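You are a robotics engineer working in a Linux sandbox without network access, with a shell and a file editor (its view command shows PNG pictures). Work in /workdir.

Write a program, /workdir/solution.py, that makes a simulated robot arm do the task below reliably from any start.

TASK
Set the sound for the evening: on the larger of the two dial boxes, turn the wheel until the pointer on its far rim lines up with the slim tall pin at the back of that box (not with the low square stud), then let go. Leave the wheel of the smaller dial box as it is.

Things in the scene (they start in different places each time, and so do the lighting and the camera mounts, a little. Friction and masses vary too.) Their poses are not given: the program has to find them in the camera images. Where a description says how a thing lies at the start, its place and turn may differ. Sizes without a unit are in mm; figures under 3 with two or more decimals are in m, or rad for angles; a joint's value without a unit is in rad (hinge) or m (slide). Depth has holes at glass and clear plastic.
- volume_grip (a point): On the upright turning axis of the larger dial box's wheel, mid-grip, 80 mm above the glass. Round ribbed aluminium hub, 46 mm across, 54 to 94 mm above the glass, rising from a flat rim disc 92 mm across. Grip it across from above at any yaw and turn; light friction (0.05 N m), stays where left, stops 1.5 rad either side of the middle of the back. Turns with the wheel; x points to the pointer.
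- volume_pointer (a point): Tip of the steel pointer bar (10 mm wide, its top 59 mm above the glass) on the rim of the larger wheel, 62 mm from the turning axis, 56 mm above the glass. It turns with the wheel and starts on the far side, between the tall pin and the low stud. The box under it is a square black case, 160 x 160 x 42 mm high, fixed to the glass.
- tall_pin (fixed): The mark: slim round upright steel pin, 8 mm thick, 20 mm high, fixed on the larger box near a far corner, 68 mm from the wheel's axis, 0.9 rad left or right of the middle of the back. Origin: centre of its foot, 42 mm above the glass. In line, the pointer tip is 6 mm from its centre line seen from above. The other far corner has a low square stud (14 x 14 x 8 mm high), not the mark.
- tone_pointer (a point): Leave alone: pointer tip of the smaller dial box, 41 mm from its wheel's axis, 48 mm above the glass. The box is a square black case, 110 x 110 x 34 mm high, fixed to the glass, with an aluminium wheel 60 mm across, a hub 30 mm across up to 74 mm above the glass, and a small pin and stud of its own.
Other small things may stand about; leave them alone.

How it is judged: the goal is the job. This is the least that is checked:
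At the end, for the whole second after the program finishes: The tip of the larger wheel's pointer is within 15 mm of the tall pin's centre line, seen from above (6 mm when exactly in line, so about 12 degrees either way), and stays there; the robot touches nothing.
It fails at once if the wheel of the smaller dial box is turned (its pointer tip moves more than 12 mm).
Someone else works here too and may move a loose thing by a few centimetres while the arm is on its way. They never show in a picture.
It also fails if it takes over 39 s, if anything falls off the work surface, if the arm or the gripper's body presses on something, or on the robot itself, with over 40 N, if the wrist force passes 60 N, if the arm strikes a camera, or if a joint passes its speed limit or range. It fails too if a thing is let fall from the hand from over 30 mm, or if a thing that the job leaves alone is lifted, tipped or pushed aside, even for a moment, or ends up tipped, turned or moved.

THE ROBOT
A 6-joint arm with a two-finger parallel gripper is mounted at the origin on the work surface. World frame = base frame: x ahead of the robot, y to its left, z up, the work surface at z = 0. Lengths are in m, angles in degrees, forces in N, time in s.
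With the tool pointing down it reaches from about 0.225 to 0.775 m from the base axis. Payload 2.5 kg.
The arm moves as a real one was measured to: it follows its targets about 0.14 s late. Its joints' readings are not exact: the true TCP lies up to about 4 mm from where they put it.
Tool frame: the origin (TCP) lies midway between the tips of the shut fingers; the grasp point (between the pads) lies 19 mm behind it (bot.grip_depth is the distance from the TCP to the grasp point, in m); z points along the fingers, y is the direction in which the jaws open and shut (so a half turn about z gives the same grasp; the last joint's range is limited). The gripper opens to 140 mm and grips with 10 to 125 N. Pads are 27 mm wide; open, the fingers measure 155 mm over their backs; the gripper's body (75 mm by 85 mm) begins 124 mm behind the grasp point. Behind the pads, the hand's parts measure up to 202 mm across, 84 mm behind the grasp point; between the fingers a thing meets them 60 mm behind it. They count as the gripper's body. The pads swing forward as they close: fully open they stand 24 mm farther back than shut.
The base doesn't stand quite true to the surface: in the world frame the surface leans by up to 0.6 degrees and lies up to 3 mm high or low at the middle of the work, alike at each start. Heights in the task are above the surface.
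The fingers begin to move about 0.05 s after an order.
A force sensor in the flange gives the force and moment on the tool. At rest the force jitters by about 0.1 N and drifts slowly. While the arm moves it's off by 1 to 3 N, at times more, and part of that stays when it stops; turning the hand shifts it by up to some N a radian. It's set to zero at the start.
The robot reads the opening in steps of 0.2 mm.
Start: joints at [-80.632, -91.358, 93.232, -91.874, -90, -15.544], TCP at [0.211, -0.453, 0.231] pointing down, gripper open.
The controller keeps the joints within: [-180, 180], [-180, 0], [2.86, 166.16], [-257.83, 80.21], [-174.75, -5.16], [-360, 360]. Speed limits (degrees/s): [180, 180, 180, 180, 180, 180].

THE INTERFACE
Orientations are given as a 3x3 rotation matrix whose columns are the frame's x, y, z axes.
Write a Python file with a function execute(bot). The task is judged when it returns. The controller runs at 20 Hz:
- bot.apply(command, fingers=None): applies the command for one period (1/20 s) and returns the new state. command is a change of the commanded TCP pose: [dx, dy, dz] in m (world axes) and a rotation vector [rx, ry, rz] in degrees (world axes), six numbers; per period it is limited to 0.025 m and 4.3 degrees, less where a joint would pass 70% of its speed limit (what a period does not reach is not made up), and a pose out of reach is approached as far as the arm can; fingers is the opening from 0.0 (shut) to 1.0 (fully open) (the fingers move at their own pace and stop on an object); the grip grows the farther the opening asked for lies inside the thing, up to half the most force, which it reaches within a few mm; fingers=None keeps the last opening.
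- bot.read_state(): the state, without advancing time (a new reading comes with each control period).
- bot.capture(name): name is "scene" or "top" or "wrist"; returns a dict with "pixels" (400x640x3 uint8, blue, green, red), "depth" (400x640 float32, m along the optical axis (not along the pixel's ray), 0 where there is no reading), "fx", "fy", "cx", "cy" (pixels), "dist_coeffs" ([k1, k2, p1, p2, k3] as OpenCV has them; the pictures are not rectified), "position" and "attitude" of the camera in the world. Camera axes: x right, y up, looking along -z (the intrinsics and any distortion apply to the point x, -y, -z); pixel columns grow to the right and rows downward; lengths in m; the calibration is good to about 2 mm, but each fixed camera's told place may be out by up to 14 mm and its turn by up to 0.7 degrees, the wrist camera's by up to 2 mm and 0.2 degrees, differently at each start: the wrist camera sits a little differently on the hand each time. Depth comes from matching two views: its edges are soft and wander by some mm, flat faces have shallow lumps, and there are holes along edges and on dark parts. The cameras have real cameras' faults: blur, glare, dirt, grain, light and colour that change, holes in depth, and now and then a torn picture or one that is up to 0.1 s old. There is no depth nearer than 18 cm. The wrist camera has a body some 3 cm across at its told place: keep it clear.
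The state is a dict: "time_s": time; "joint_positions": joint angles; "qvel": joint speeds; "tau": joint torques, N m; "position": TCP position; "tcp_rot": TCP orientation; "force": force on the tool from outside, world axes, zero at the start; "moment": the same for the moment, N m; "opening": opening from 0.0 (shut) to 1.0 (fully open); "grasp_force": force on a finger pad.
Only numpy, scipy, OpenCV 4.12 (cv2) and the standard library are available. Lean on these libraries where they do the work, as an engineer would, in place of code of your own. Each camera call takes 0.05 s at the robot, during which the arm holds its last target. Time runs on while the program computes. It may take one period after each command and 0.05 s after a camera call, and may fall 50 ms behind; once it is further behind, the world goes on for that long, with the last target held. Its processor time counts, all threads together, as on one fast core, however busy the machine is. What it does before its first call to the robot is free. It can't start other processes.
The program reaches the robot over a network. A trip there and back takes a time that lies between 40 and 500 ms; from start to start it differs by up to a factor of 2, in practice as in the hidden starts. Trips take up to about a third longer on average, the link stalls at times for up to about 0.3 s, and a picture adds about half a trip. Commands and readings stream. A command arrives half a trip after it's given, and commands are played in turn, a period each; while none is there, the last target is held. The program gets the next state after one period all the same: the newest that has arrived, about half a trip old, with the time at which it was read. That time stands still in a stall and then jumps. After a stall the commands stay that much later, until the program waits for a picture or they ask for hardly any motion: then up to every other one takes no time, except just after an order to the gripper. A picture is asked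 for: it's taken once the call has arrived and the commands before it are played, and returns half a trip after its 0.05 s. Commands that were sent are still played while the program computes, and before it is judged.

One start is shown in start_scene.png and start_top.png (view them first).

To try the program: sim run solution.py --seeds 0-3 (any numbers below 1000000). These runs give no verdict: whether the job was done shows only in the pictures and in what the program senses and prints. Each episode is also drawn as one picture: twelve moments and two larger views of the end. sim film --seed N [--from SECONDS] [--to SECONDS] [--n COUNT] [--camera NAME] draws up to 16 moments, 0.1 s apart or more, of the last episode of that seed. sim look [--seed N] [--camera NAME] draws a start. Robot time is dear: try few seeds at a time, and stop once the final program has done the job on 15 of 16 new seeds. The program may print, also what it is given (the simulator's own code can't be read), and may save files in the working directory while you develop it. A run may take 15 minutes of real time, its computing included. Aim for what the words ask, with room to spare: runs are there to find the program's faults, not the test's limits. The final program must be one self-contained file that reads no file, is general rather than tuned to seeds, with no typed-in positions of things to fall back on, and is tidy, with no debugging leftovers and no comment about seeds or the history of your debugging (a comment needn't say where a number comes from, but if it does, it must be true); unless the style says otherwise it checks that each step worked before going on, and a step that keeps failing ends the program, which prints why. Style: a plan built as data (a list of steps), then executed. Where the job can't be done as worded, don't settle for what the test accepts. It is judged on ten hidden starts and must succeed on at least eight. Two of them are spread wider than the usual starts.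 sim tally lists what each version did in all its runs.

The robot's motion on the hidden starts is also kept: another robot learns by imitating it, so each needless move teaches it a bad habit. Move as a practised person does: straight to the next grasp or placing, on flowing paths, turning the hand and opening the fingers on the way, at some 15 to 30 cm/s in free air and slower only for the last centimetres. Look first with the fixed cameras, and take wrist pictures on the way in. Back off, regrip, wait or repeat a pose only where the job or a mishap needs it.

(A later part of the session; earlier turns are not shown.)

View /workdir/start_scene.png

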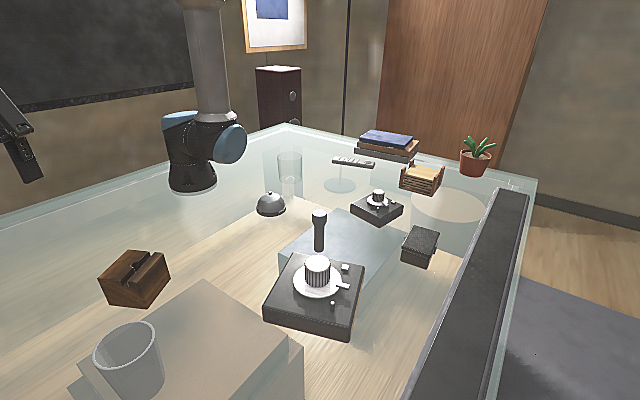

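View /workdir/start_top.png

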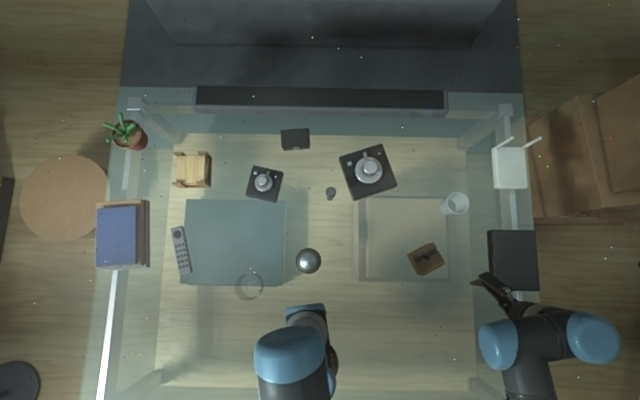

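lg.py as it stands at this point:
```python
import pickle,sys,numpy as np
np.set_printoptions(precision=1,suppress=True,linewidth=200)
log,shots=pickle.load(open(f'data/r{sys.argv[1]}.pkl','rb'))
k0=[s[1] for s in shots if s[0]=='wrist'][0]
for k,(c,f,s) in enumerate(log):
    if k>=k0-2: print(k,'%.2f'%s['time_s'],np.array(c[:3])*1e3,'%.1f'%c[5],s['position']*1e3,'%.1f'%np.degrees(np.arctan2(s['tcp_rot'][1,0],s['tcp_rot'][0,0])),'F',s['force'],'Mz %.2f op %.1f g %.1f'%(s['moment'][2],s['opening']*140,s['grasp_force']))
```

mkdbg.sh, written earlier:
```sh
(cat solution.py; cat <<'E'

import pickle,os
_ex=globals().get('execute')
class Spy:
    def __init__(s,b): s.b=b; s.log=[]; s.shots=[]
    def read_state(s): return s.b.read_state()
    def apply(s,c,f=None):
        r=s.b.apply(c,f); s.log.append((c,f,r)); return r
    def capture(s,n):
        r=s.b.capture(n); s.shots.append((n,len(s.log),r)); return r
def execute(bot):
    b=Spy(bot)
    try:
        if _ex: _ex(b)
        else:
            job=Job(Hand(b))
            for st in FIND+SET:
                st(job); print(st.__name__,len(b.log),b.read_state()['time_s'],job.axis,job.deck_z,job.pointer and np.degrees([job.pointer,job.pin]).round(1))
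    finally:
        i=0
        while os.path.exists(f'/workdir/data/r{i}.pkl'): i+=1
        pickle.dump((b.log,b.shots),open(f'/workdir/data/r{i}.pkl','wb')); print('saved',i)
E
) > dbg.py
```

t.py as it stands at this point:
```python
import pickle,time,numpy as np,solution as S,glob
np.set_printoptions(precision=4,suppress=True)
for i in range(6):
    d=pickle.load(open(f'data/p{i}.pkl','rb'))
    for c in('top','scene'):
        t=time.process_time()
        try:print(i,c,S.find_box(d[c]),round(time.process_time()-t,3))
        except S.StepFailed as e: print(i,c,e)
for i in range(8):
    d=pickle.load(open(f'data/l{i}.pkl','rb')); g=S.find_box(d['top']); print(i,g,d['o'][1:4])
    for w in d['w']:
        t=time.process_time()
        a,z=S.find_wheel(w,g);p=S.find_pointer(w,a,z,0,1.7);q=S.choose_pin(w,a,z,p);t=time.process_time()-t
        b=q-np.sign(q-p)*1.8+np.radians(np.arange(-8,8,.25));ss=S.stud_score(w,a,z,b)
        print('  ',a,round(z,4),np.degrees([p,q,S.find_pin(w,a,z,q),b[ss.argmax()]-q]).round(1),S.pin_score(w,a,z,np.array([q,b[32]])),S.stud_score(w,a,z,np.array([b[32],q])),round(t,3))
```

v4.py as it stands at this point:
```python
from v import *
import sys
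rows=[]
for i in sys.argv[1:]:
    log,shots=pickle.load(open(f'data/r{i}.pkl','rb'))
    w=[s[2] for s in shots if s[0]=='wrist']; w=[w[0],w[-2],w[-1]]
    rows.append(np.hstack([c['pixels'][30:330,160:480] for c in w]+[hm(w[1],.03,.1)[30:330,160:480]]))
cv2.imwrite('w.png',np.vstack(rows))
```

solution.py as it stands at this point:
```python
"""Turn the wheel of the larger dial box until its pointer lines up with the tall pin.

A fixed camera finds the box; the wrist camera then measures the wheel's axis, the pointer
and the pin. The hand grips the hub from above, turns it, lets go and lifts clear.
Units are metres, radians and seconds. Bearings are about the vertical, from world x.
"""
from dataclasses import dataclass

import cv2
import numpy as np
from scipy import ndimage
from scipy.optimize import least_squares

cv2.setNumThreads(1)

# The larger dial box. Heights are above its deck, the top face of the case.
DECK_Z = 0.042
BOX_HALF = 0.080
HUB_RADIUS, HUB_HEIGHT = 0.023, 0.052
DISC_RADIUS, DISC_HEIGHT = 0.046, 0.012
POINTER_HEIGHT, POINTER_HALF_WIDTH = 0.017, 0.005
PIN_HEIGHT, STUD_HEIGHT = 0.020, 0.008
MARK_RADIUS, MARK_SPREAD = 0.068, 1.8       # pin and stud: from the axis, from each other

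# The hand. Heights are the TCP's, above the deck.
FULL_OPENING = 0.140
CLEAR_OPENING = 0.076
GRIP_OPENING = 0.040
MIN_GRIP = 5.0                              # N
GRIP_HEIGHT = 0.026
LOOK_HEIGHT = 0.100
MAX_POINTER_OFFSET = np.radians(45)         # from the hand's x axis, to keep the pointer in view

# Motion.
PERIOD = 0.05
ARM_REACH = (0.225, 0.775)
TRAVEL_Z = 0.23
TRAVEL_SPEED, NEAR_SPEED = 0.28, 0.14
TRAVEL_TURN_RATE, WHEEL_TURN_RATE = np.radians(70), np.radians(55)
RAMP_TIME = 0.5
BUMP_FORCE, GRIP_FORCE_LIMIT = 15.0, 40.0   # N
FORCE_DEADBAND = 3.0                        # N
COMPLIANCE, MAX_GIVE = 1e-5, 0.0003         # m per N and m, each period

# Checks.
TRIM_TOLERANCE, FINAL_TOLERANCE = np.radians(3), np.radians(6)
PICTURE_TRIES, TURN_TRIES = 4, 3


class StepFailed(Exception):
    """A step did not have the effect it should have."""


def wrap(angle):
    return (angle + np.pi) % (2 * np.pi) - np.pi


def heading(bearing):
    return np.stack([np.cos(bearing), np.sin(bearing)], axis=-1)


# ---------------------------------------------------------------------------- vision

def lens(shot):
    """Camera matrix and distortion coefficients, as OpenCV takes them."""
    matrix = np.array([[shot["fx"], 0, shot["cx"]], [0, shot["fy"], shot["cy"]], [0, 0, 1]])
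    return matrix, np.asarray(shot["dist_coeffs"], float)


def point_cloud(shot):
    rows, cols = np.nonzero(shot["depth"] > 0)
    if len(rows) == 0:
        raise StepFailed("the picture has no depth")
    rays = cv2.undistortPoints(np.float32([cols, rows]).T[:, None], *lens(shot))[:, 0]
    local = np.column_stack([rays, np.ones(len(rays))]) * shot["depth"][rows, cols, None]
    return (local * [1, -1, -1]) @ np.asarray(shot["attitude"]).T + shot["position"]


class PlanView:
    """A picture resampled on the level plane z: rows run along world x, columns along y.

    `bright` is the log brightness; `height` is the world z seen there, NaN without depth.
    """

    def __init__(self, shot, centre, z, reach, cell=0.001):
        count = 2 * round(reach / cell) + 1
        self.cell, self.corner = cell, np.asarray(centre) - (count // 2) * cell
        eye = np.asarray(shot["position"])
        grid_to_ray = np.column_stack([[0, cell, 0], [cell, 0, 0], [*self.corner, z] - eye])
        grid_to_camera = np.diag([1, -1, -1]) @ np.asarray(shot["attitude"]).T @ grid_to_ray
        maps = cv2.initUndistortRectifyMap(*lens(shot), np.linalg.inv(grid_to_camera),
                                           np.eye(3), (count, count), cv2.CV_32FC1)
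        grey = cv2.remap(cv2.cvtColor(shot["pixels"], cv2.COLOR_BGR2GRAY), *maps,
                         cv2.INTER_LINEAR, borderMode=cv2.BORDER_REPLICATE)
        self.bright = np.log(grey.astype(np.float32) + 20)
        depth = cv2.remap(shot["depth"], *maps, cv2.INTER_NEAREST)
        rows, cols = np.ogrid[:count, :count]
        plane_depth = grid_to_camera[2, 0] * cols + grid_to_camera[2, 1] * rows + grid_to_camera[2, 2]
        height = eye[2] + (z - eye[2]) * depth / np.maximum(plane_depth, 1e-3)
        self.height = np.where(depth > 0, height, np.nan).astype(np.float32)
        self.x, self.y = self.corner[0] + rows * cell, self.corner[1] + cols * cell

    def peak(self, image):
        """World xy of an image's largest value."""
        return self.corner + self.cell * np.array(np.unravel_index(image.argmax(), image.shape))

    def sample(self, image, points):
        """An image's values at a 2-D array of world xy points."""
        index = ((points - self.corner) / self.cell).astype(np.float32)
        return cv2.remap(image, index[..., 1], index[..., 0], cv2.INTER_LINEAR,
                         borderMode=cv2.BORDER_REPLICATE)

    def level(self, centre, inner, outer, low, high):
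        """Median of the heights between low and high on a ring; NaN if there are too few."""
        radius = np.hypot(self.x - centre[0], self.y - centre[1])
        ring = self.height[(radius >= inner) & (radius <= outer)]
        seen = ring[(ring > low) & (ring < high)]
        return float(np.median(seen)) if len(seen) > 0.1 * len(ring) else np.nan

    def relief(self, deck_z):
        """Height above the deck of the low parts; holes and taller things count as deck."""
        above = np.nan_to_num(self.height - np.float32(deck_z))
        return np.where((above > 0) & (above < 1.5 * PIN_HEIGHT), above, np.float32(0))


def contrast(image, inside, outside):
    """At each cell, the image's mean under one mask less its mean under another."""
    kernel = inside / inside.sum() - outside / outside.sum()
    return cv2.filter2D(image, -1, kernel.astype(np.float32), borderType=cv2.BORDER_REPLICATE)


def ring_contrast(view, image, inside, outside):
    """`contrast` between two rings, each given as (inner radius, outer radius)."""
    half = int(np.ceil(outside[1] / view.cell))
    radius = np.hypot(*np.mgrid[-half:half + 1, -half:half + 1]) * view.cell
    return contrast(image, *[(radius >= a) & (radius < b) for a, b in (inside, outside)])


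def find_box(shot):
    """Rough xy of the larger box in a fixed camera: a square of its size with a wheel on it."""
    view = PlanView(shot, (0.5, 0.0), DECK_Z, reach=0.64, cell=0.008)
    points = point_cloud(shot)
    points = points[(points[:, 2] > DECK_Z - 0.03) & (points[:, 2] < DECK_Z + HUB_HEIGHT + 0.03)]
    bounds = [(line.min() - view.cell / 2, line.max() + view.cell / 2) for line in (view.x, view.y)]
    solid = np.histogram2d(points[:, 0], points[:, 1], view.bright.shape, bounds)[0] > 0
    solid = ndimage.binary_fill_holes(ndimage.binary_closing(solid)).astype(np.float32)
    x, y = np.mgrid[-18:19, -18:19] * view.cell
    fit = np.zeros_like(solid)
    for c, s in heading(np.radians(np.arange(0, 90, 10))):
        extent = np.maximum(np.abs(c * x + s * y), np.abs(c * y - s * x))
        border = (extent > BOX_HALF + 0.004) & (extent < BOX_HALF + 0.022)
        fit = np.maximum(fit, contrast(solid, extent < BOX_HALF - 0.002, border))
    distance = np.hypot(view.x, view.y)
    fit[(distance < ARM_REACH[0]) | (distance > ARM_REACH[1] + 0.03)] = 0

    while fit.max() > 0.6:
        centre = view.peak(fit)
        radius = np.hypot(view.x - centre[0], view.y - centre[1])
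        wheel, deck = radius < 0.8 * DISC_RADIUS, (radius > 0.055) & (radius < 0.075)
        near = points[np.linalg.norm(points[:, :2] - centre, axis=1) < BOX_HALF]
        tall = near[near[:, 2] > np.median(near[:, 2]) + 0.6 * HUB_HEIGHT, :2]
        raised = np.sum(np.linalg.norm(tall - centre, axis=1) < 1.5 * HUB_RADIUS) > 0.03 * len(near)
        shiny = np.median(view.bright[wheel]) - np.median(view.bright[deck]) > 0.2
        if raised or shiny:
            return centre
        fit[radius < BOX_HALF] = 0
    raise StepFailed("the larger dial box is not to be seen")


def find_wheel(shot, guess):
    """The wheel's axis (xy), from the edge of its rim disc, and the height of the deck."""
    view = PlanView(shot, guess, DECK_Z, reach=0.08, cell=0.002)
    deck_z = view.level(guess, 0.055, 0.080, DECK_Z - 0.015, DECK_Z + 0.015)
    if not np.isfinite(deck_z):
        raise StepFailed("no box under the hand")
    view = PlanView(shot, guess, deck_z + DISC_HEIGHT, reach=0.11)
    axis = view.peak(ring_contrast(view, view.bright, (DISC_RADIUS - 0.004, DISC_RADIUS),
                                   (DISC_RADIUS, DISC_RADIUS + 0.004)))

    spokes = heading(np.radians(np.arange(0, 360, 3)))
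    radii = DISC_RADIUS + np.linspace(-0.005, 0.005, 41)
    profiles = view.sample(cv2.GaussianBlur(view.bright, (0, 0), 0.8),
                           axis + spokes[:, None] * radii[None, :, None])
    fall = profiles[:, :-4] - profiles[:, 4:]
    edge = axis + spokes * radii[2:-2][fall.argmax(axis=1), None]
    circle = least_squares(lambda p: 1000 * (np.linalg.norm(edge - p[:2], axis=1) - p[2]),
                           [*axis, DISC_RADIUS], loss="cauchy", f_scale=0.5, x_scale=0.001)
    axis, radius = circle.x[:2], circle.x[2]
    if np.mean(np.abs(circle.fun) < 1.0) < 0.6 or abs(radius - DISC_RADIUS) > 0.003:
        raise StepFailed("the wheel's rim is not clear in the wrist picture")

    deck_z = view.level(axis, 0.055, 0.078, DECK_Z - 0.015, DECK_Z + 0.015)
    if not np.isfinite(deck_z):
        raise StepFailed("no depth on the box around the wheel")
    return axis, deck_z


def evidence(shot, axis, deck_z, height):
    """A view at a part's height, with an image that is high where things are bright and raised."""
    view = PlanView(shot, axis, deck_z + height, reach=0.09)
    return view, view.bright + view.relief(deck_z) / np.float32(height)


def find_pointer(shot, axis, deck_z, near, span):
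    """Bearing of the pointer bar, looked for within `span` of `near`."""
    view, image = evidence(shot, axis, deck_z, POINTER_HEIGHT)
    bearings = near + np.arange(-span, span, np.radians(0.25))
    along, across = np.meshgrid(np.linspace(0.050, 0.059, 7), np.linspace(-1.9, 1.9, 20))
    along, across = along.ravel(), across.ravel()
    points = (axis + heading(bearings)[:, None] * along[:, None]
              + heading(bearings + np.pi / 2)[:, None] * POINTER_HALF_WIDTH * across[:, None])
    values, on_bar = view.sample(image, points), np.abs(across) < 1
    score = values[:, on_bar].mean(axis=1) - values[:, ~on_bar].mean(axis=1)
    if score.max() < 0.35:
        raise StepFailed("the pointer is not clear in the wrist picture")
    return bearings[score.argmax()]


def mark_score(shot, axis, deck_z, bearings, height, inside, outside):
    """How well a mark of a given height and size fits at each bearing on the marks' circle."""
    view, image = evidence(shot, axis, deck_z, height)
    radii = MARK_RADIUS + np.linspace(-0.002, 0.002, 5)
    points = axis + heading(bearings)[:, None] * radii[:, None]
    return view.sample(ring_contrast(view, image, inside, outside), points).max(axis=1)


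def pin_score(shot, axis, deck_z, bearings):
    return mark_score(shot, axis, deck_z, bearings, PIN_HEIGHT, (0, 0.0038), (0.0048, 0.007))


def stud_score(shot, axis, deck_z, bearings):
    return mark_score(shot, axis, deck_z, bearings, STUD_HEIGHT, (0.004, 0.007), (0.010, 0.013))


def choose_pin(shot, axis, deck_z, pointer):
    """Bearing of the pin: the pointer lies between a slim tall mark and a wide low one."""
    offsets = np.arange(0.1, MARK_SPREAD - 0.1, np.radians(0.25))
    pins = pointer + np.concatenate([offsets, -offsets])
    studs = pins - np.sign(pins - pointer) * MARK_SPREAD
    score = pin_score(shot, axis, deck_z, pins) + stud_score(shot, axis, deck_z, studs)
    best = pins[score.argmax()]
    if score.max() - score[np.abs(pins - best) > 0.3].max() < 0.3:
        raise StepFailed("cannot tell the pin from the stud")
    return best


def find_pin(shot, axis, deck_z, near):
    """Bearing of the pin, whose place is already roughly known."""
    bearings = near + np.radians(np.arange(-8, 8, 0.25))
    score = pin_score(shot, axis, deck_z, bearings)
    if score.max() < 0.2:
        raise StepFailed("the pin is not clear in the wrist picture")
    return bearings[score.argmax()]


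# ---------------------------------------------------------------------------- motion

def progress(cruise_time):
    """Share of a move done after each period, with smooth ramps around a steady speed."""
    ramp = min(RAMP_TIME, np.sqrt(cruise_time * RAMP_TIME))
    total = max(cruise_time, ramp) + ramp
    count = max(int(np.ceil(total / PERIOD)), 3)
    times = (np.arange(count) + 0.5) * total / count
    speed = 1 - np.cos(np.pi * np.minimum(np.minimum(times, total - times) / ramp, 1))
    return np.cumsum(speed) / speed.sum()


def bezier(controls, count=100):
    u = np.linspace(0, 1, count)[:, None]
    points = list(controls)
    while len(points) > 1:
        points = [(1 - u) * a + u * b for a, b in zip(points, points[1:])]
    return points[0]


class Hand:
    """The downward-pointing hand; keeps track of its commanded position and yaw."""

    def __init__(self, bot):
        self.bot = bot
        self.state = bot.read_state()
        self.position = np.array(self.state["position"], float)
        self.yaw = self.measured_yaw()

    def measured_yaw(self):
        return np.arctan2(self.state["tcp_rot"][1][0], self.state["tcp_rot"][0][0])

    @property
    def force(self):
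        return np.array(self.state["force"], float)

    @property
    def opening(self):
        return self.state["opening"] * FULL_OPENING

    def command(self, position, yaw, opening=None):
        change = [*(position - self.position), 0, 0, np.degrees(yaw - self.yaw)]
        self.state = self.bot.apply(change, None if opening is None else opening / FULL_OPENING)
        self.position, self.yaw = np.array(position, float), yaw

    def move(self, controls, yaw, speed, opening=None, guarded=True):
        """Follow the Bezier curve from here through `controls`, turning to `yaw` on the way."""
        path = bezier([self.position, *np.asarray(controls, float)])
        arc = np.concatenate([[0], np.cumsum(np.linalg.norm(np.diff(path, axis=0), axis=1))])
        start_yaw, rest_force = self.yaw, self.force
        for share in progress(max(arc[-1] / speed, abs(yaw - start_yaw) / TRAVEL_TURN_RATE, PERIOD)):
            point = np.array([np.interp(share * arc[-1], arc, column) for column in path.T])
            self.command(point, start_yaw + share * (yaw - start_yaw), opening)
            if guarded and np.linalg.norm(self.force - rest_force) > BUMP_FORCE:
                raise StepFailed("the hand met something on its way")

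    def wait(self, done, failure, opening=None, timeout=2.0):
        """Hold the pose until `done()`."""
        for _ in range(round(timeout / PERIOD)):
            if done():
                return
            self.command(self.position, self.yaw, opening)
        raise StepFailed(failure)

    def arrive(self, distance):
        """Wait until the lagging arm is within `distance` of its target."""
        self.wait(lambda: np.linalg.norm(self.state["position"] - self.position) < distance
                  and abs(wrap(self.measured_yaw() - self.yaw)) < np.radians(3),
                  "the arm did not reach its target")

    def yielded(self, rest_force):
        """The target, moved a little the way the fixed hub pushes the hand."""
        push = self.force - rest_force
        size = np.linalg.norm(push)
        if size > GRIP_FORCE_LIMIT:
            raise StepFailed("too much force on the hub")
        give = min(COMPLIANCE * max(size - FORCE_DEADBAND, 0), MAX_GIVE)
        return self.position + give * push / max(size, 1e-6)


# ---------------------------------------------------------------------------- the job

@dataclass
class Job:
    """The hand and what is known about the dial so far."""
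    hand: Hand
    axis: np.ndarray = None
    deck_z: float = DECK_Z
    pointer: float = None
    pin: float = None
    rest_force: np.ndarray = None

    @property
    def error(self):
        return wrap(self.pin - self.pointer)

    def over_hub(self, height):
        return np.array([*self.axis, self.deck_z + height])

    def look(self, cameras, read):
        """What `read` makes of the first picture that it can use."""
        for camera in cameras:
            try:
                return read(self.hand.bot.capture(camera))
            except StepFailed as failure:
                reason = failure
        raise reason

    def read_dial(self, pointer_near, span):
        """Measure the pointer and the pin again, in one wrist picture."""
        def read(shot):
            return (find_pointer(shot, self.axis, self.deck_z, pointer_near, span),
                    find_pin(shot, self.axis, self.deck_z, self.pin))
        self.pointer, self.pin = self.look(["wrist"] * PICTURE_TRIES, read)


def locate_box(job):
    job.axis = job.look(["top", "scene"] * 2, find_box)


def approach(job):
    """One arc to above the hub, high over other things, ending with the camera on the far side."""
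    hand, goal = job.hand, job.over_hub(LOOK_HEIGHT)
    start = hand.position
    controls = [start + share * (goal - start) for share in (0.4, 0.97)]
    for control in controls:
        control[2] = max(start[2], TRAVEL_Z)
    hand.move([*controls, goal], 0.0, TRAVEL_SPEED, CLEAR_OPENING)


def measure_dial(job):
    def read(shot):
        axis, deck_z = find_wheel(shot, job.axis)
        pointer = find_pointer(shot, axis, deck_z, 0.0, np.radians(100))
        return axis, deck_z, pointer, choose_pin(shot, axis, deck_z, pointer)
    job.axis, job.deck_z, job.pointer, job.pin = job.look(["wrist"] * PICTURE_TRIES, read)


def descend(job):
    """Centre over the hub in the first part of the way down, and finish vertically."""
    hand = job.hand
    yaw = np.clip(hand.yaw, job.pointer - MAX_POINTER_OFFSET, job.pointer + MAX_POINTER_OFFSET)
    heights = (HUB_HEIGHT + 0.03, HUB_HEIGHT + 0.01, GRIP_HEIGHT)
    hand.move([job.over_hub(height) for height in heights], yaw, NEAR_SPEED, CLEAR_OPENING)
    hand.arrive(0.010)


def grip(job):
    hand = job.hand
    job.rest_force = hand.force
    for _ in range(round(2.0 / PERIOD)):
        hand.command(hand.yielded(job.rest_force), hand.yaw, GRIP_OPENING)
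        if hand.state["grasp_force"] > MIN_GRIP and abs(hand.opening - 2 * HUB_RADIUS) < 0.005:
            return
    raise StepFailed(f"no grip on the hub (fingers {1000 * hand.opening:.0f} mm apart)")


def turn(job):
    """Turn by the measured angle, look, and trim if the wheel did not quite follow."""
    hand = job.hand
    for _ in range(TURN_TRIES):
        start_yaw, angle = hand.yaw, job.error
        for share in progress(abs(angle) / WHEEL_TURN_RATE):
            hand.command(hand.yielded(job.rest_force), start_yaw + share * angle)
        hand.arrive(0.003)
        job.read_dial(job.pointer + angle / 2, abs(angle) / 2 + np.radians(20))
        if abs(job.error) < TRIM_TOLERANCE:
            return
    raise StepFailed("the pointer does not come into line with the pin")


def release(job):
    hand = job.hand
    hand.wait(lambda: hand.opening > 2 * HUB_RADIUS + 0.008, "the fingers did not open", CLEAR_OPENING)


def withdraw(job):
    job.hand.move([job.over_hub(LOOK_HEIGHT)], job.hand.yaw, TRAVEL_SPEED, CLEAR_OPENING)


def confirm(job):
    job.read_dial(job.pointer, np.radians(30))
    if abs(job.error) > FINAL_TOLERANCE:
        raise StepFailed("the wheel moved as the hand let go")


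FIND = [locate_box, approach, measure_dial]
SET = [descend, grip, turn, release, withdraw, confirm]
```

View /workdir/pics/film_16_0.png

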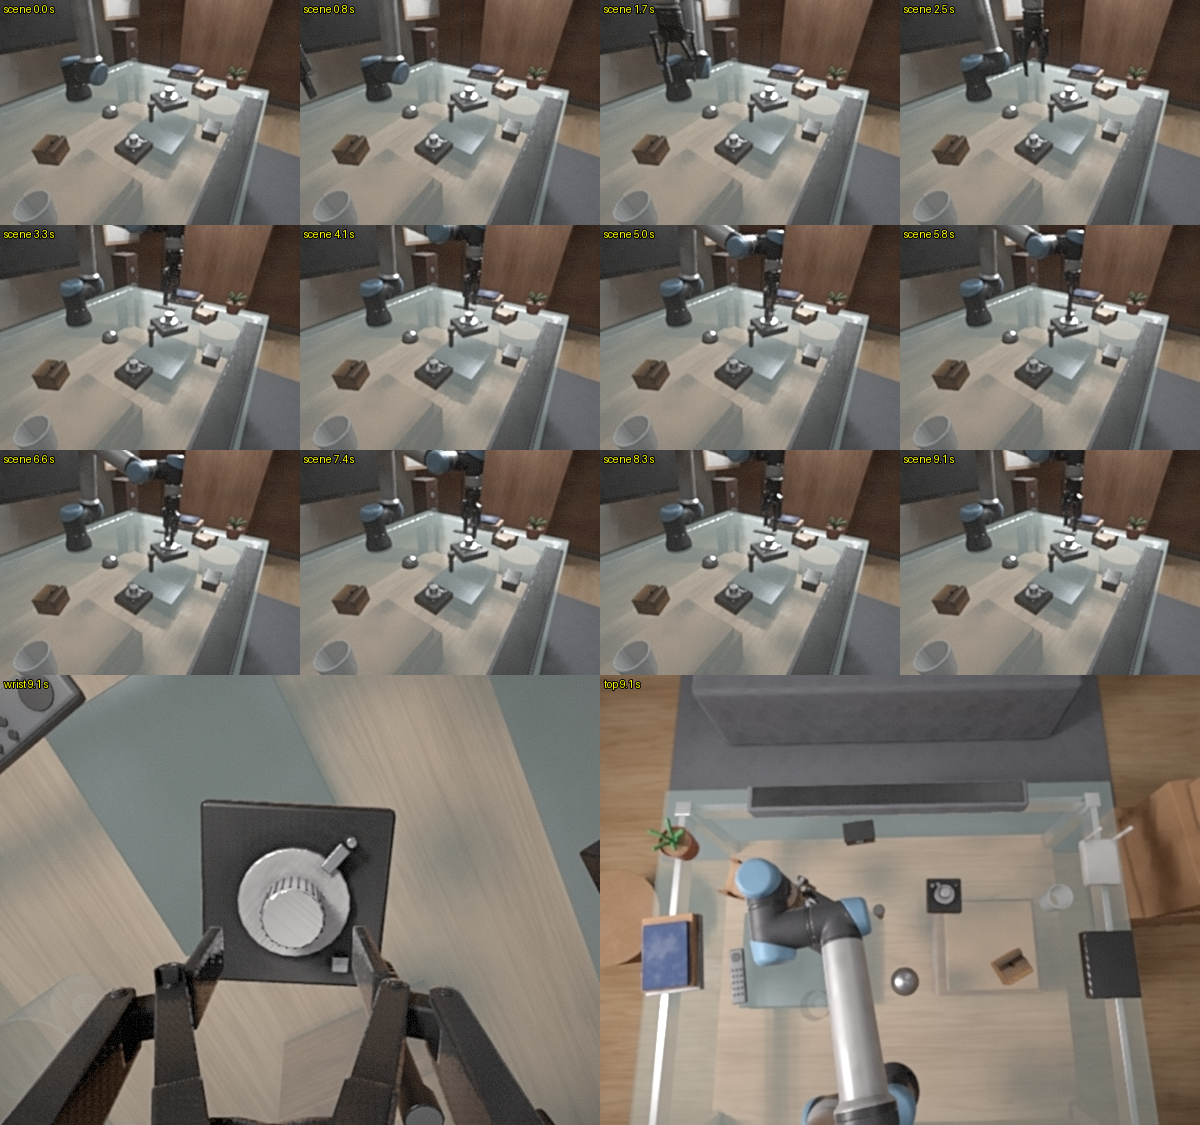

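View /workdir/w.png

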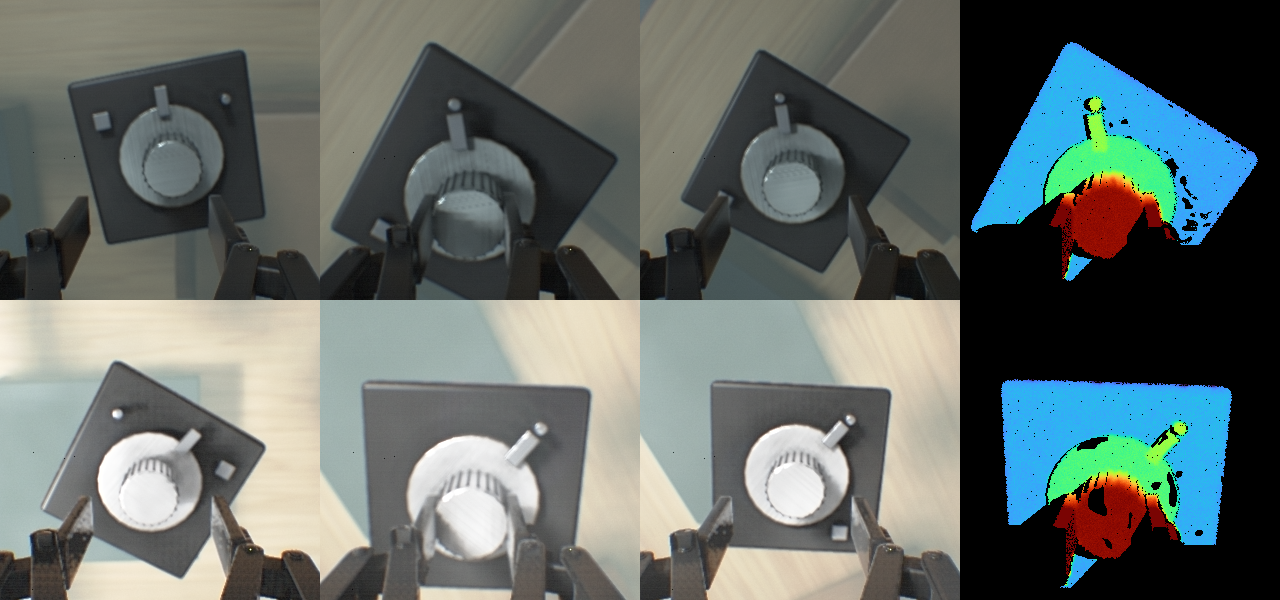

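```bash
cd /workdir; python3 - <<'E'
s=open('solution.py').read()
def rep(a,b):
    global s
    assert s.count(a)==1,a
    s=s.replace(a,b)
rep('''    return (local * [1, -1, -1]) @ np.asarray(shot["attitude"]).T + shot["position"]''',
'''    return np.einsum("ij,nj->ni", shot["attitude"], local * [1, -1, -1]) + shot["position"]''')
rep("GRIP_OPENING = 0.040","GRIP_OPENING = 0.042")
rep("GRIP_HEIGHT = 0.026","GRIP_HEIGHT = 0.023")
rep("LOOK_HEIGHT = 0.100\n","LOOK_HEIGHT = 0.100\nLOOK_SHORT = 0.015                          # short of the hub, the fingers hide neither mark\n")
rep("BUMP_FORCE, GRIP_FORCE_LIMIT = 15.0","BUMP_FORCE, GRIP_FORCE_LIMIT = 20.0")
rep("PICTURE_TRIES, TURN_TRIES = 4, 3","PICTURE_TRIES, TURN_TRIES, MAX_FAILURES = 3, 3, 4")
rep("    rest_force: np.ndarray = None\n","    rest_force: np.ndarray = None\n    done: bool = False\n")
rep('''    hand, goal = job.hand, job.over_hub(LOOK_HEIGHT)
    start = hand.position
''','''    hand = job.hand
    start, goal = hand.position, job.over_hub(LOOK_HEIGHT) - [LOOK_SHORT, 0, 0]
''')
rep('''    def read(shot):
        axis, deck_z = find_wheel(shot, job.axis)
        pointer = find_pointer(shot, axis, deck_z, 0.0, np.radians(100))
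        return axis, deck_z, pointer, choose_pin(shot, axis, deck_z, pointer)
    job.axis, job.deck_z, job.pointer, job.pin = job.look(["wrist"] * PICTURE_TRIES, read)
''','''    def read(shot):
        axis, deck_z = find_wheel(shot, job.axis)
        pointer = find_pointer(shot, axis, deck_z, job.hand.yaw, np.radians(95))
        if job.pin is None:
            return axis, deck_z, pointer, choose_pin(shot, axis, deck_z, pointer)
        return axis, deck_z, pointer, find_pin(shot, axis, deck_z, job.pin)
    job.axis, job.deck_z, job.pointer, job.pin = job.look(["wrist"] * PICTURE_TRIES, read)
    job.done = abs(job.error) < FINAL_TOLERANCE
''')
rep('''    hand = job.hand
    job.rest_force = hand.force
    for _ in range(round(2.0 / PERIOD)):
        hand.command(hand.yielded(job.rest_force), hand.yaw, GRIP_OPENING)
''','''    """Close, slowing as the pads near the hub, and let the hub centre the hand."""
    hand = job.hand
    job.rest_force = hand.force
    for time in np.arange(PERIOD, 2.0, PERIOD):
        opening = GRIP_OPENING + (CLEAR_OPENING - GRIP_OPENING) * max(1 - time / CLOSE_TIME, 0) ** 2
        hand.command(hand.yielded(job.rest_force), hand.yaw, opening)
''')
rep("RAMP_TIME = 0.5\n","RAMP_TIME, CLOSE_TIME = 0.5, 0.4\n")
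rep('''            hand.command(hand.yielded(job.rest_force), start_yaw + share * angle)''','''            hand.command(hand.yielded(job.rest_force), start_yaw + share * angle, GRIP_OPENING)''')
a=s.index('def withdraw')
s=s[:a]+'''def withdraw(job):
    hand = job.hand
    hand.move([[*hand.position[:2], job.deck_z + LOOK_HEIGHT]], hand.yaw, TRAVEL_SPEED)


def confirm(job):
    job.read_dial(job.pointer, np.radians(30))
    if abs(job.error) > FINAL_TOLERANCE:
        raise StepFailed("the wheel moved as the hand let go")
    job.done = True


def back_off(job):
    """After a mishap: let go and rise straight up, which also gives the camera a new view."""
    hand = job.hand
    release(job)
    height = max(hand.position[2] + 0.02, job.deck_z + LOOK_HEIGHT)
    hand.move([[*hand.position[:2], height]], hand.yaw, NEAR_SPEED, guarded=False)


# Each step, with the step to go back to if it fails.
PLAN = [
    (locate_box, locate_box),
    (approach, approach),
    (measure_dial, measure_dial),
    (descend, measure_dial),
    (grip, measure_dial),
    (turn, measure_dial),
    (release, release),
    (withdraw, measure_dial),
    (confirm, measure_dial),
]


def run(plan, job):
    """Work through the plan; a step that keeps failing raises StepFailed."""
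    steps = [step for step, _ in plan]
    index = failures = 0
    while not job.done:
        step, resume = plan[index]
        try:
            step(job)
            index += 1
        except StepFailed as failure:
            print(f"{step.__name__} failed: {failure}")
            back_off(job)
            failures += 1
            if failures == MAX_FAILURES:
                raise
            index = steps.index(resume)


def execute(bot):
    job = Job(Hand(bot))
    try:
        run(PLAN, job)
    except StepFailed as failure:
        print(f"Giving up: {failure}")
    else:
        print(f"Done: the pointer is {abs(np.degrees(job.error)):.1f} degrees from the pin")
'''
open('solution.py','w').write(s)
E
cat > stress.py <<'E'
import pickle,numpy as np,solution as S,cv2,collections
rng=np.random.default_rng(0)
def px(w,p):
    q=(np.array(p)-w['position'])@w['attitude']; return int(w['cx']+w['fx']*q[0]/-q[2]),int(w['cy']-w['fy']*q[1]/-q[2])
res=collections.defaultdict(list)
W=[(pickle.load(open(f'data/l{i}.pkl','rb'))['w'][0]) for i in range(8)]+[pickle.load(open(f'data/r{i}.pkl','rb'))[1][1][2] for i in range(2)]
def meas(w,g):
    a,z=S.find_wheel(w,g);p=S.find_pointer(w,a,z,0,1.66);return a,z,p,S.choose_pin(w,a,z,p)
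for w in W:
    a,z,p,q=meas(w,w['position'][:2]-[.083,-.007]); st=q-np.sign(q-p)*1.8
    P={'pin':[*(a+.068*S.heading(q)),z+.015],'stud':[*(a+.068*S.heading(st)),z+.008],'ptr':[*(a+.055*S.heading(p)),z+.017],'hub':[*a,z+.05]}
    for name in ['guess','dark','noise','blur','haze','over','tear']+[f'{k}_{m}' for k in P for m in('hole','hidden') if (k,m)!=('hub','hidden')]:
      for rep in range(3):
        v=dict(w);im=w['pixels'].astype(np.float32);d=w['depth'].copy();g=a+rng.uniform(-.015,.015,2)
        if name=='guess': g=a+.04*S.heading(rng.uniform(0,7))
        if name=='dark': im=im*.35+rng.normal(0,3,im.shape)
        if name=='noise': im+=rng.normal(0,20,im.shape)
        if name=='blur': im=cv2.GaussianBlur(im,(0,0),2.2)
        if name=='haze': im=im*.45+130
        if name=='over': im*=2
        if name=='tear': r=rng.integers(100,220);im[r:]=np.roll(im[r:],8,1)
        if '_' in name:
            k,m=name.split('_');c=px(w,P[k]);cv2.circle(d,c,40 if k=='hub' else 18,0,-1)
            if m=='hidden': cv2.circle(im,c,13,(60,60,60),-1)
        v['pixels']=np.clip(im,0,255).astype(np.uint8);v['depth']=d
        try:
            A,Z,p2,q2=meas(v,g);res[name].append((np.linalg.norm(A-a)*1e3,abs(np.degrees(p2-p)),abs(np.degrees(q2-q))))
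        except S.StepFailed as e: res[name].append((np.nan,)*3)
for k,r in res.items():
    r=np.array(r);print(k,'rejected',np.isnan(r[:,0]).sum(),'/',len(r),'max err mm,deg,deg',np.nanmax(np.vstack([r,[0,0,0]]),0).round(1))
E
python3 stress.py; python3 t.py | grep -v '^  '|head -4
```

```text
guess rejected 0 / 30 max err mm,deg,deg [0.5 0.2 0.5]
dark rejected 0 / 30 max err mm,deg,deg [0.1 0.2 0.5]
noise rejected 0 / 30 max err mm,deg,deg [0.2 0.2 0.5]
blur rejected 0 / 30 max err mm,deg,deg [0.2 0.5 0.5]
haze rejected 0 / 30 max err mm,deg,deg [0.1 0.2 0.7]
over rejected 0 / 30 max err mm,deg,deg [0.3 0.5 0.5]
tear rejected 17 / 30 max err mm,deg,deg [  7.3   7.2 106. ]
pin_hole rejected 0 / 30 max err mm,deg,deg [0.2 0.2 0.5]
pin_hidden rejected 0 / 30 max err mm,deg,deg [0.2 0.2 0.5]
stud_hole rejected 0 / 30 max err mm,deg,deg [0.2 0.2 0.5]
stud_hidden rejected 3 / 30 max err mm,deg,deg [0.1 0.  0.5]
ptr_hole rejected 0 / 30 max err mm,deg,deg [0.1 1.  0.5]
ptr_hidden rejected 30 / 30 max err mm,deg,deg [0. 0. 0.]
hub_hole rejected 0 / 30 max err mm,deg,deg [0.2 0.2 0.5]
0 top [ 0.484 -0.312] 0.044
0 scene [ 0.492 -0.304] 0.044
1 top [0.532 0.136] 0.042
1 scene [0.516 0.128] 0.046
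```

```bash
cd /workdir; python3 - <<'E'
s=open('solution.py').read()
def rep(a,b):
    global s
    assert s.count(a)==1,a
    s=s.replace(a,b)
rep('''        raise StepFailed("cannot tell the pin from the stud")
    return best
''','''        raise StepFailed("cannot tell the pin from the stud")
    return find_pin(shot, axis, deck_z, best)
''')
rep('''    """Bearing of the pin, whose place is already roughly known."""''','''    """Bearing of the pin, whose place is roughly known; what stands there must be slim."""''')
rep('''    if score.max() < 0.2:''','''    if score.max() < max(0.25, 0.55 * stud_score(shot, axis, deck_z, bearings).max()):''')
rep("< 1.0) < 0.6 or","< 1.0) < 0.7 or")
open('solution.py','w').write(s)
E
python3 stress.py
cat > t2.py <<'E'
import pickle,numpy as np,solution as S,sys
o=S.least_squares
def ls(*a,**k):
    r=o(*a,**k);print('inl %.2f r %.4f'%(np.mean(abs(r.fun)<1),r.x[2]),end=' ');return r
S.least_squares=ls
for i in sys.argv[1:]:
    W=[s[2] for s in pickle.load(open(f'data/r{i}.pkl','rb'))[1] if s[0]=='wrist']; w=W[0];print(i,len(W),end=' ')
    a,z=S.find_wheel(w,w['position'][:2]-[.07,-.007]);p=S.find_pointer(w,a,z,0,1.66);q=S.choose_pin(w,a,z,p)
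    b=q+np.radians(np.arange(-8,8,.25))
    print(['%.2f/%.2f'%(S.pin_score(w,a,z,b).max(),S.stud_score(w,a,z,b).max()) for w in W],'ptr %.0f pin %.0f'%tuple(np.degrees([p,q])),a.round(3))
E
python3 t2.py 0 1
```

```text
guess rejected 0 / 30 max err mm,deg,deg [0.5 0.2 0.3]
dark rejected 0 / 30 max err mm,deg,deg [0.1 0.2 0.7]
noise rejected 0 / 30 max err mm,deg,deg [0.2 0.2 1. ]
blur rejected 0 / 30 max err mm,deg,deg [0.2 0.5 0.7]
haze rejected 0 / 30 max err mm,deg,deg [0.1 0.2 1. ]
over rejected 0 / 30 max err mm,deg,deg [0.3 0.5 0.3]
tear rejected 22 / 30 max err mm,deg,deg [  7.3   7.2 105.2]
pin_hole rejected 0 / 30 max err mm,deg,deg [0.2 0.2 1.2]
pin_hidden rejected 30 / 30 max err mm,deg,deg [0. 0. 0.]
stud_hole rejected 0 / 30 max err mm,deg,deg [0.2 0.2 0.3]
stud_hidden rejected 3 / 30 max err mm,deg,deg [0.1 0.  0.3]
ptr_hole rejected 0 / 30 max err mm,deg,deg [0.1 1.  0.3]
ptr_hidden rejected 30 / 30 max err mm,deg,deg [0. 0. 0.]
hub_hole rejected 0 / 30 max err mm,deg,deg [0.2 0.2 1. ]
0 3 inl 0.97 r 0.0457 ['1.29/0.94', '1.32/0.83', '1.23/0.66'] ptr 9 pin -41 [ 0.562 -0.151]
1 3 inl 0.97 r 0.0463 ['1.36/0.86', '1.26/1.07', '1.31/0.87'] ptr -41 pin 22 [0.491 0.227]
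```

```bash
cd /workdir; python3 - <<'E'
s=open('solution.py').read()
def rep(a,b):
    global s
    assert s.count(a)==1,a
    s=s.replace(a,b)
rep("what stands there must be slim.","what stands there must be slim and tall.")
rep('''        raise StepFailed("the pin is not clear in the wrist picture")
    return bearings[score.argmax()]
''','''        raise StepFailed("the pin is not clear in the wrist picture")
    bearing = bearings[score.argmax()]
    place = axis + MARK_RADIUS * heading(bearing)
    view = PlanView(shot, place, deck_z + PIN_HEIGHT, reach=0.005)
    top = view.level(place, 0, 0.003, deck_z - 0.01, deck_z + 1.5 * PIN_HEIGHT)
    if np.isfinite(top) and top - deck_z < 1.4 * STUD_HEIGHT:
        raise StepFailed("the mark is too low to be the pin")
    return bearing
''')
open('solution.py','w').write(s)
t=open('t2.py').read()
t+='''    def top(w):
        pl=a+.068*S.heading(S.find_pin(w,a,z,q));return round(1e3*(S.PlanView(w,pl,z+.02,.005).level(pl,0,.003,z-.01,z+.03)-z),1)
    print('    pin height',[top(w) for w in W])
'''
open('t2.py','w').write(t)
E
python3 stress.py; python3 t2.py 0 1; sh mkdbg.sh; sim run dbg.py --seeds 20-23; python3 t2.py 2 3 4 5; python3 lg.py 2 | sed -n 20,48p; python3 v4.py 2 3 4 5
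```

View /workdir/w.png

```text
guess rejected 0 / 30 max err mm,deg,deg [0.5 0.2 0.3]
dark rejected 0 / 30 max err mm,deg,deg [0.1 0.2 0.7]
noise rejected 0 / 30 max err mm,deg,deg [0.2 0.2 1. ]
blur rejected 0 / 30 max err mm,deg,deg [0.2 0.5 0.7]
haze rejected 0 / 30 max err mm,deg,deg [0.1 0.2 1. ]
over rejected 0 / 30 max err mm,deg,deg [0.3 0.5 0.3]
tear rejected 25 / 30 max err mm,deg,deg [7.3 7.  5.5]
pin_hole rejected 0 / 30 max err mm,deg,deg [0.2 0.2 1.2]
pin_hidden rejected 30 / 30 max err mm,deg,deg [0. 0. 0.]
stud_hole rejected 0 / 30 max err mm,deg,deg [0.2 0.2 0.3]
stud_hidden rejected 3 / 30 max err mm,deg,deg [0.1 0.  0.3]
ptr_hole rejected 0 / 30 max err mm,deg,deg [0.1 1.  0.3]
ptr_hidden rejected 30 / 30 max err mm,deg,deg [0. 0. 0.]
hub_hole rejected 0 / 30 max err mm,deg,deg [0.2 0.2 1. ]
0 3 inl 0.97 r 0.0457 ['1.29/0.94', '1.32/0.83', '1.23/0.66'] ptr 9 pin -41 [ 0.562 -0.151]
    pin height [19.4, 20.7, 19.5]
1 3 inl 0.97 r 0.0463 ['1.36/0.86', '1.26/1.07', '1.31/0.87'] ptr -41 pin 22 [0.491 0.227]
    pin height [20.1, 19.8, 19.1]
seed 20: ran (7.58 s)
  peaks (forces smoothed over 0.04 s; joint_speed as a share of its limit): {'wrist_N': 7.13, 'joint_speed': 0.3}
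  printed:
    Done: the pointer is 1.0 degrees from the pin
    saved 2
seed 21: ran (9.12 s)
  peaks (forces smoothed over 0.04 s; joint_speed as a share of its limit): {'wrist_N': 8.99, 'joint_speed': 0.3}
  printed:
    Done: the pointer is 0.8 degrees from the pin
    saved 4
seed 22: ran (8.7 s)
  peaks (forces smoothed over 0.04 s; joint_speed as a share of its limit): {'wrist_N': 5.74, 'joint_speed': 0.3}
  printed:
    Done: the pointer is 0.5 degrees from the pin
    saved 3
seed 23: ran (9.29 s)
  peaks (forces smoothed over 0.04 s; joint_speed as a share of its limit): {'wrist_N': 5.53, 'joint_speed': 0.29}
  printed:
    Done: the pointer is 0.7 degrees from the pin
    saved 5
seed 20 drawn, picture: /workdir/pics/film_20_20.png
seed 21 drawn, picture: /workdir/pics/film_20_21.png
seed 22 drawn, picture: /workdir/pics/film_20_22.png
seed 23 drawn, picture: /workdir/pics/film_20_23.png
4 run
2 3 inl 0.97 r 0.0462 ['1.58/0.86', '1.39/0.57', '1.36/0.61'] ptr -11 pin 30 [ 0.482 -0.36 ]
    pin height [19.8, 20.1, 19.9]
3 3 inl 0.97 r 0.0459 ['1.47/0.92', '1.53/0.77', '1.41/0.74'] ptr 18 pin -43 [ 0.533 -0.243]
    pin height [19.8, 20.4, 19.5]
4 3 inl 0.97 r 0.0456 ['1.33/1.10', '1.44/0.56', '1.22/0.68'] ptr 23 pin 68 [0.459 0.259]
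    pin height [19.6, 19.4, 19.7]
5 3 inl 0.97 r 0.0460 ['1.29/0.99', '1.55/0.66', '1.36/0.54'] ptr -39 pin -86 [0.631 0.199]
    pin height [18.6, 18.7, 16.4]
49 2.83 [ 0.   0.  -2.8] 0.0 [ 479.5 -361.5  108.2] 0.0 F [-3.  -1.9  1.5] Mz -0.05 op 75.9 g 0.0
50 2.88 [ 0.   0.  -1.8] 0.0 [ 480.4 -361.1  101.5] 0.0 F [-2.8 -2.2  1. ] Mz -0.05 op 75.9 g 0.0
51 2.93 [ 0.  0. -1.] 0.0 [ 481.  -360.8   94.9] 0.0 F [-2.1 -2.6  0.7] Mz -0.04 op 75.9 g 0.0
52 2.98 [ 0.   0.  -0.4] 0.0 [ 481.3 -360.7   88.7] 0.0 F [-3.1 -3.1  0.9] Mz -0.05 op 75.9 g 0.0
53 3.03 [ 0.  0. -0.] 0.0 [ 481.5 -360.6   83.2] 0.0 F [-2.7 -3.4  0.9] Mz -0.05 op 75.9 g 0.0
54 3.08 [0. 0. 0.] 0.0 [ 481.6 -360.5   78.3] 0.0 F [-2.7 -3.1  0.3] Mz -0.04 op 75.9 g 0.0
55 3.13 [0. 0. 0.] 0.0 [ 481.6 -360.4   74.4] 0.0 F [-3.2 -2.7  1. ] Mz -0.04 op 75.9 g 0.0
56 3.18 [0. 0. 0.] 0.0 [ 481.6 -360.4   71.4] 0.0 F [-3.3 -2.8 -0.2] Mz -0.05 op 75.9 g 0.0
57 3.23 [0. 0. 0.] 0.0 [ 481.6 -360.5   69.5] 0.0 F [-3.2 -3.   0.3] Mz -0.04 op 75.9 g 0.0
58 3.28 [0. 0. 0.] 0.0 [ 481.6 -360.4   68.2] 0.0 F [-3.  -3.   0.5] Mz -0.04 op 75.9 g 0.0
59 3.33 [0. 0. 0.] 0.0 [ 481.6 -360.4   67.5] 0.0 F [-2.9 -3.1  0.7] Mz -0.04 op 72.0 g 0.0
60 3.38 [0. 0. 0.] 0.0 [ 481.7 -360.5   67.2] -0.0 F [-3.  -2.6  0.9] Mz -0.04 op 64.1 g 0.0
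61 3.43 [0. 0. 0.] 0.0 [ 481.7 -360.5   67. ] -0.0 F [-2.7 -3.2  0.8] Mz -0.04 op 57.4 g 0.0
62 3.48 [0. 0. 0.] 0.0 [ 481.7 -360.5   67. ] 0.0 F [-2.7 -2.5  1. ] Mz -0.04 op 52.0 g 0.0
63 3.53 [0. 0. 0.] 0.0 [ 481.7 -360.5   66.9] 0.0 F [-2.7 -2.7  1. ] Mz -0.04 op 47.7 g 0.0
64 3.58 [0. 0. 0.] 0.0 [ 481.7 -361.1   67.2] -0.0 F [-4.4 -7.2  3. ] Mz -0.04 op 45.1 g 17.7
65 3.63 [-0. -0.  0.] 0.0 [ 481.7 -361.1   67.3] -0.0 F [-4.5 -5.4  4.8] Mz -0.03 op 44.1 g 40.7
66 3.68 [-0. -0.  0.] 0.1 [ 481.7 -361.1   67.4] -0.0 F [-4.5 -5.5  5. ] Mz -0.03 op 43.8 g 48.5
67 3.73 [-0. -0.  0.] 0.4 [ 481.7 -361.1   67.4] -0.0 F [-3.6 -6.2  5. ] Mz -0.03 op 43.8 g 49.0
68 3.78 [-0. -0.  0.] 0.7 [ 481.7 -361.1   67.4] -0.0 F [-4.2 -5.7  4.8] Mz -0.04 op 43.8 g 49.0
69 3.83 [-0. -0.  0.] 1.1 [ 481.7 -361.1   67.4] 0.0 F [-3.9 -6.1  4.9] Mz -0.05 op 43.8 g 48.8
70 3.88 [-0. -0.  0.] 1.6 [ 481.7 -361.2   67.4] 0.1 F [-3.9 -6.1  4.5] Mz -0.09 op 43.8 g 48.8
71 3.93 [-0. -0.  0.] 2.0 [ 481.7 -361.2   67.4] 0.3 F [-3.9 -6.2  4.6] Mz -0.10 op 43.8 g 48.8
72 3.98 [-0. -0.  0.] 2.3 [ 481.7 -361.2   67.4] 0.8 F [-3.6 -5.9  3.9] Mz -0.10 op 43.8 g 48.8
73 4.03 [-0. -0.  0.] 2.6 [ 481.7 -361.2   67.4] 1.6 F [-4.  -5.8  3.2] Mz -0.11 op 43.8 g 48.8
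74 4.08 [-0. -0.  0.] 2.7 [ 481.7 -361.2   67.4] 2.8 F [-3.5 -6.1  2.7] Mz -0.10 op 43.8 g 48.8
75 4.13 [-0. -0.  0.] 2.7 [ 481.7 -361.3   67.4] 4.3 F [-3.2 -7.   2.4] Mz -0.10 op 43.8 g 48.8
76 4.18 [ 0. -0.  0.] 2.7 [ 481.7 -361.3   67.4] 6.2 F [-3.5 -7.1  1.9] Mz -0.11 op 43.8 g 48.8
77 4.23 [-0. -0.  0.] 2.7 [ 481.7 -361.4   67.4] 8.4 F [-2.8 -8.1  1.5] Mz -0.11 op 43.8 g 48.8
```

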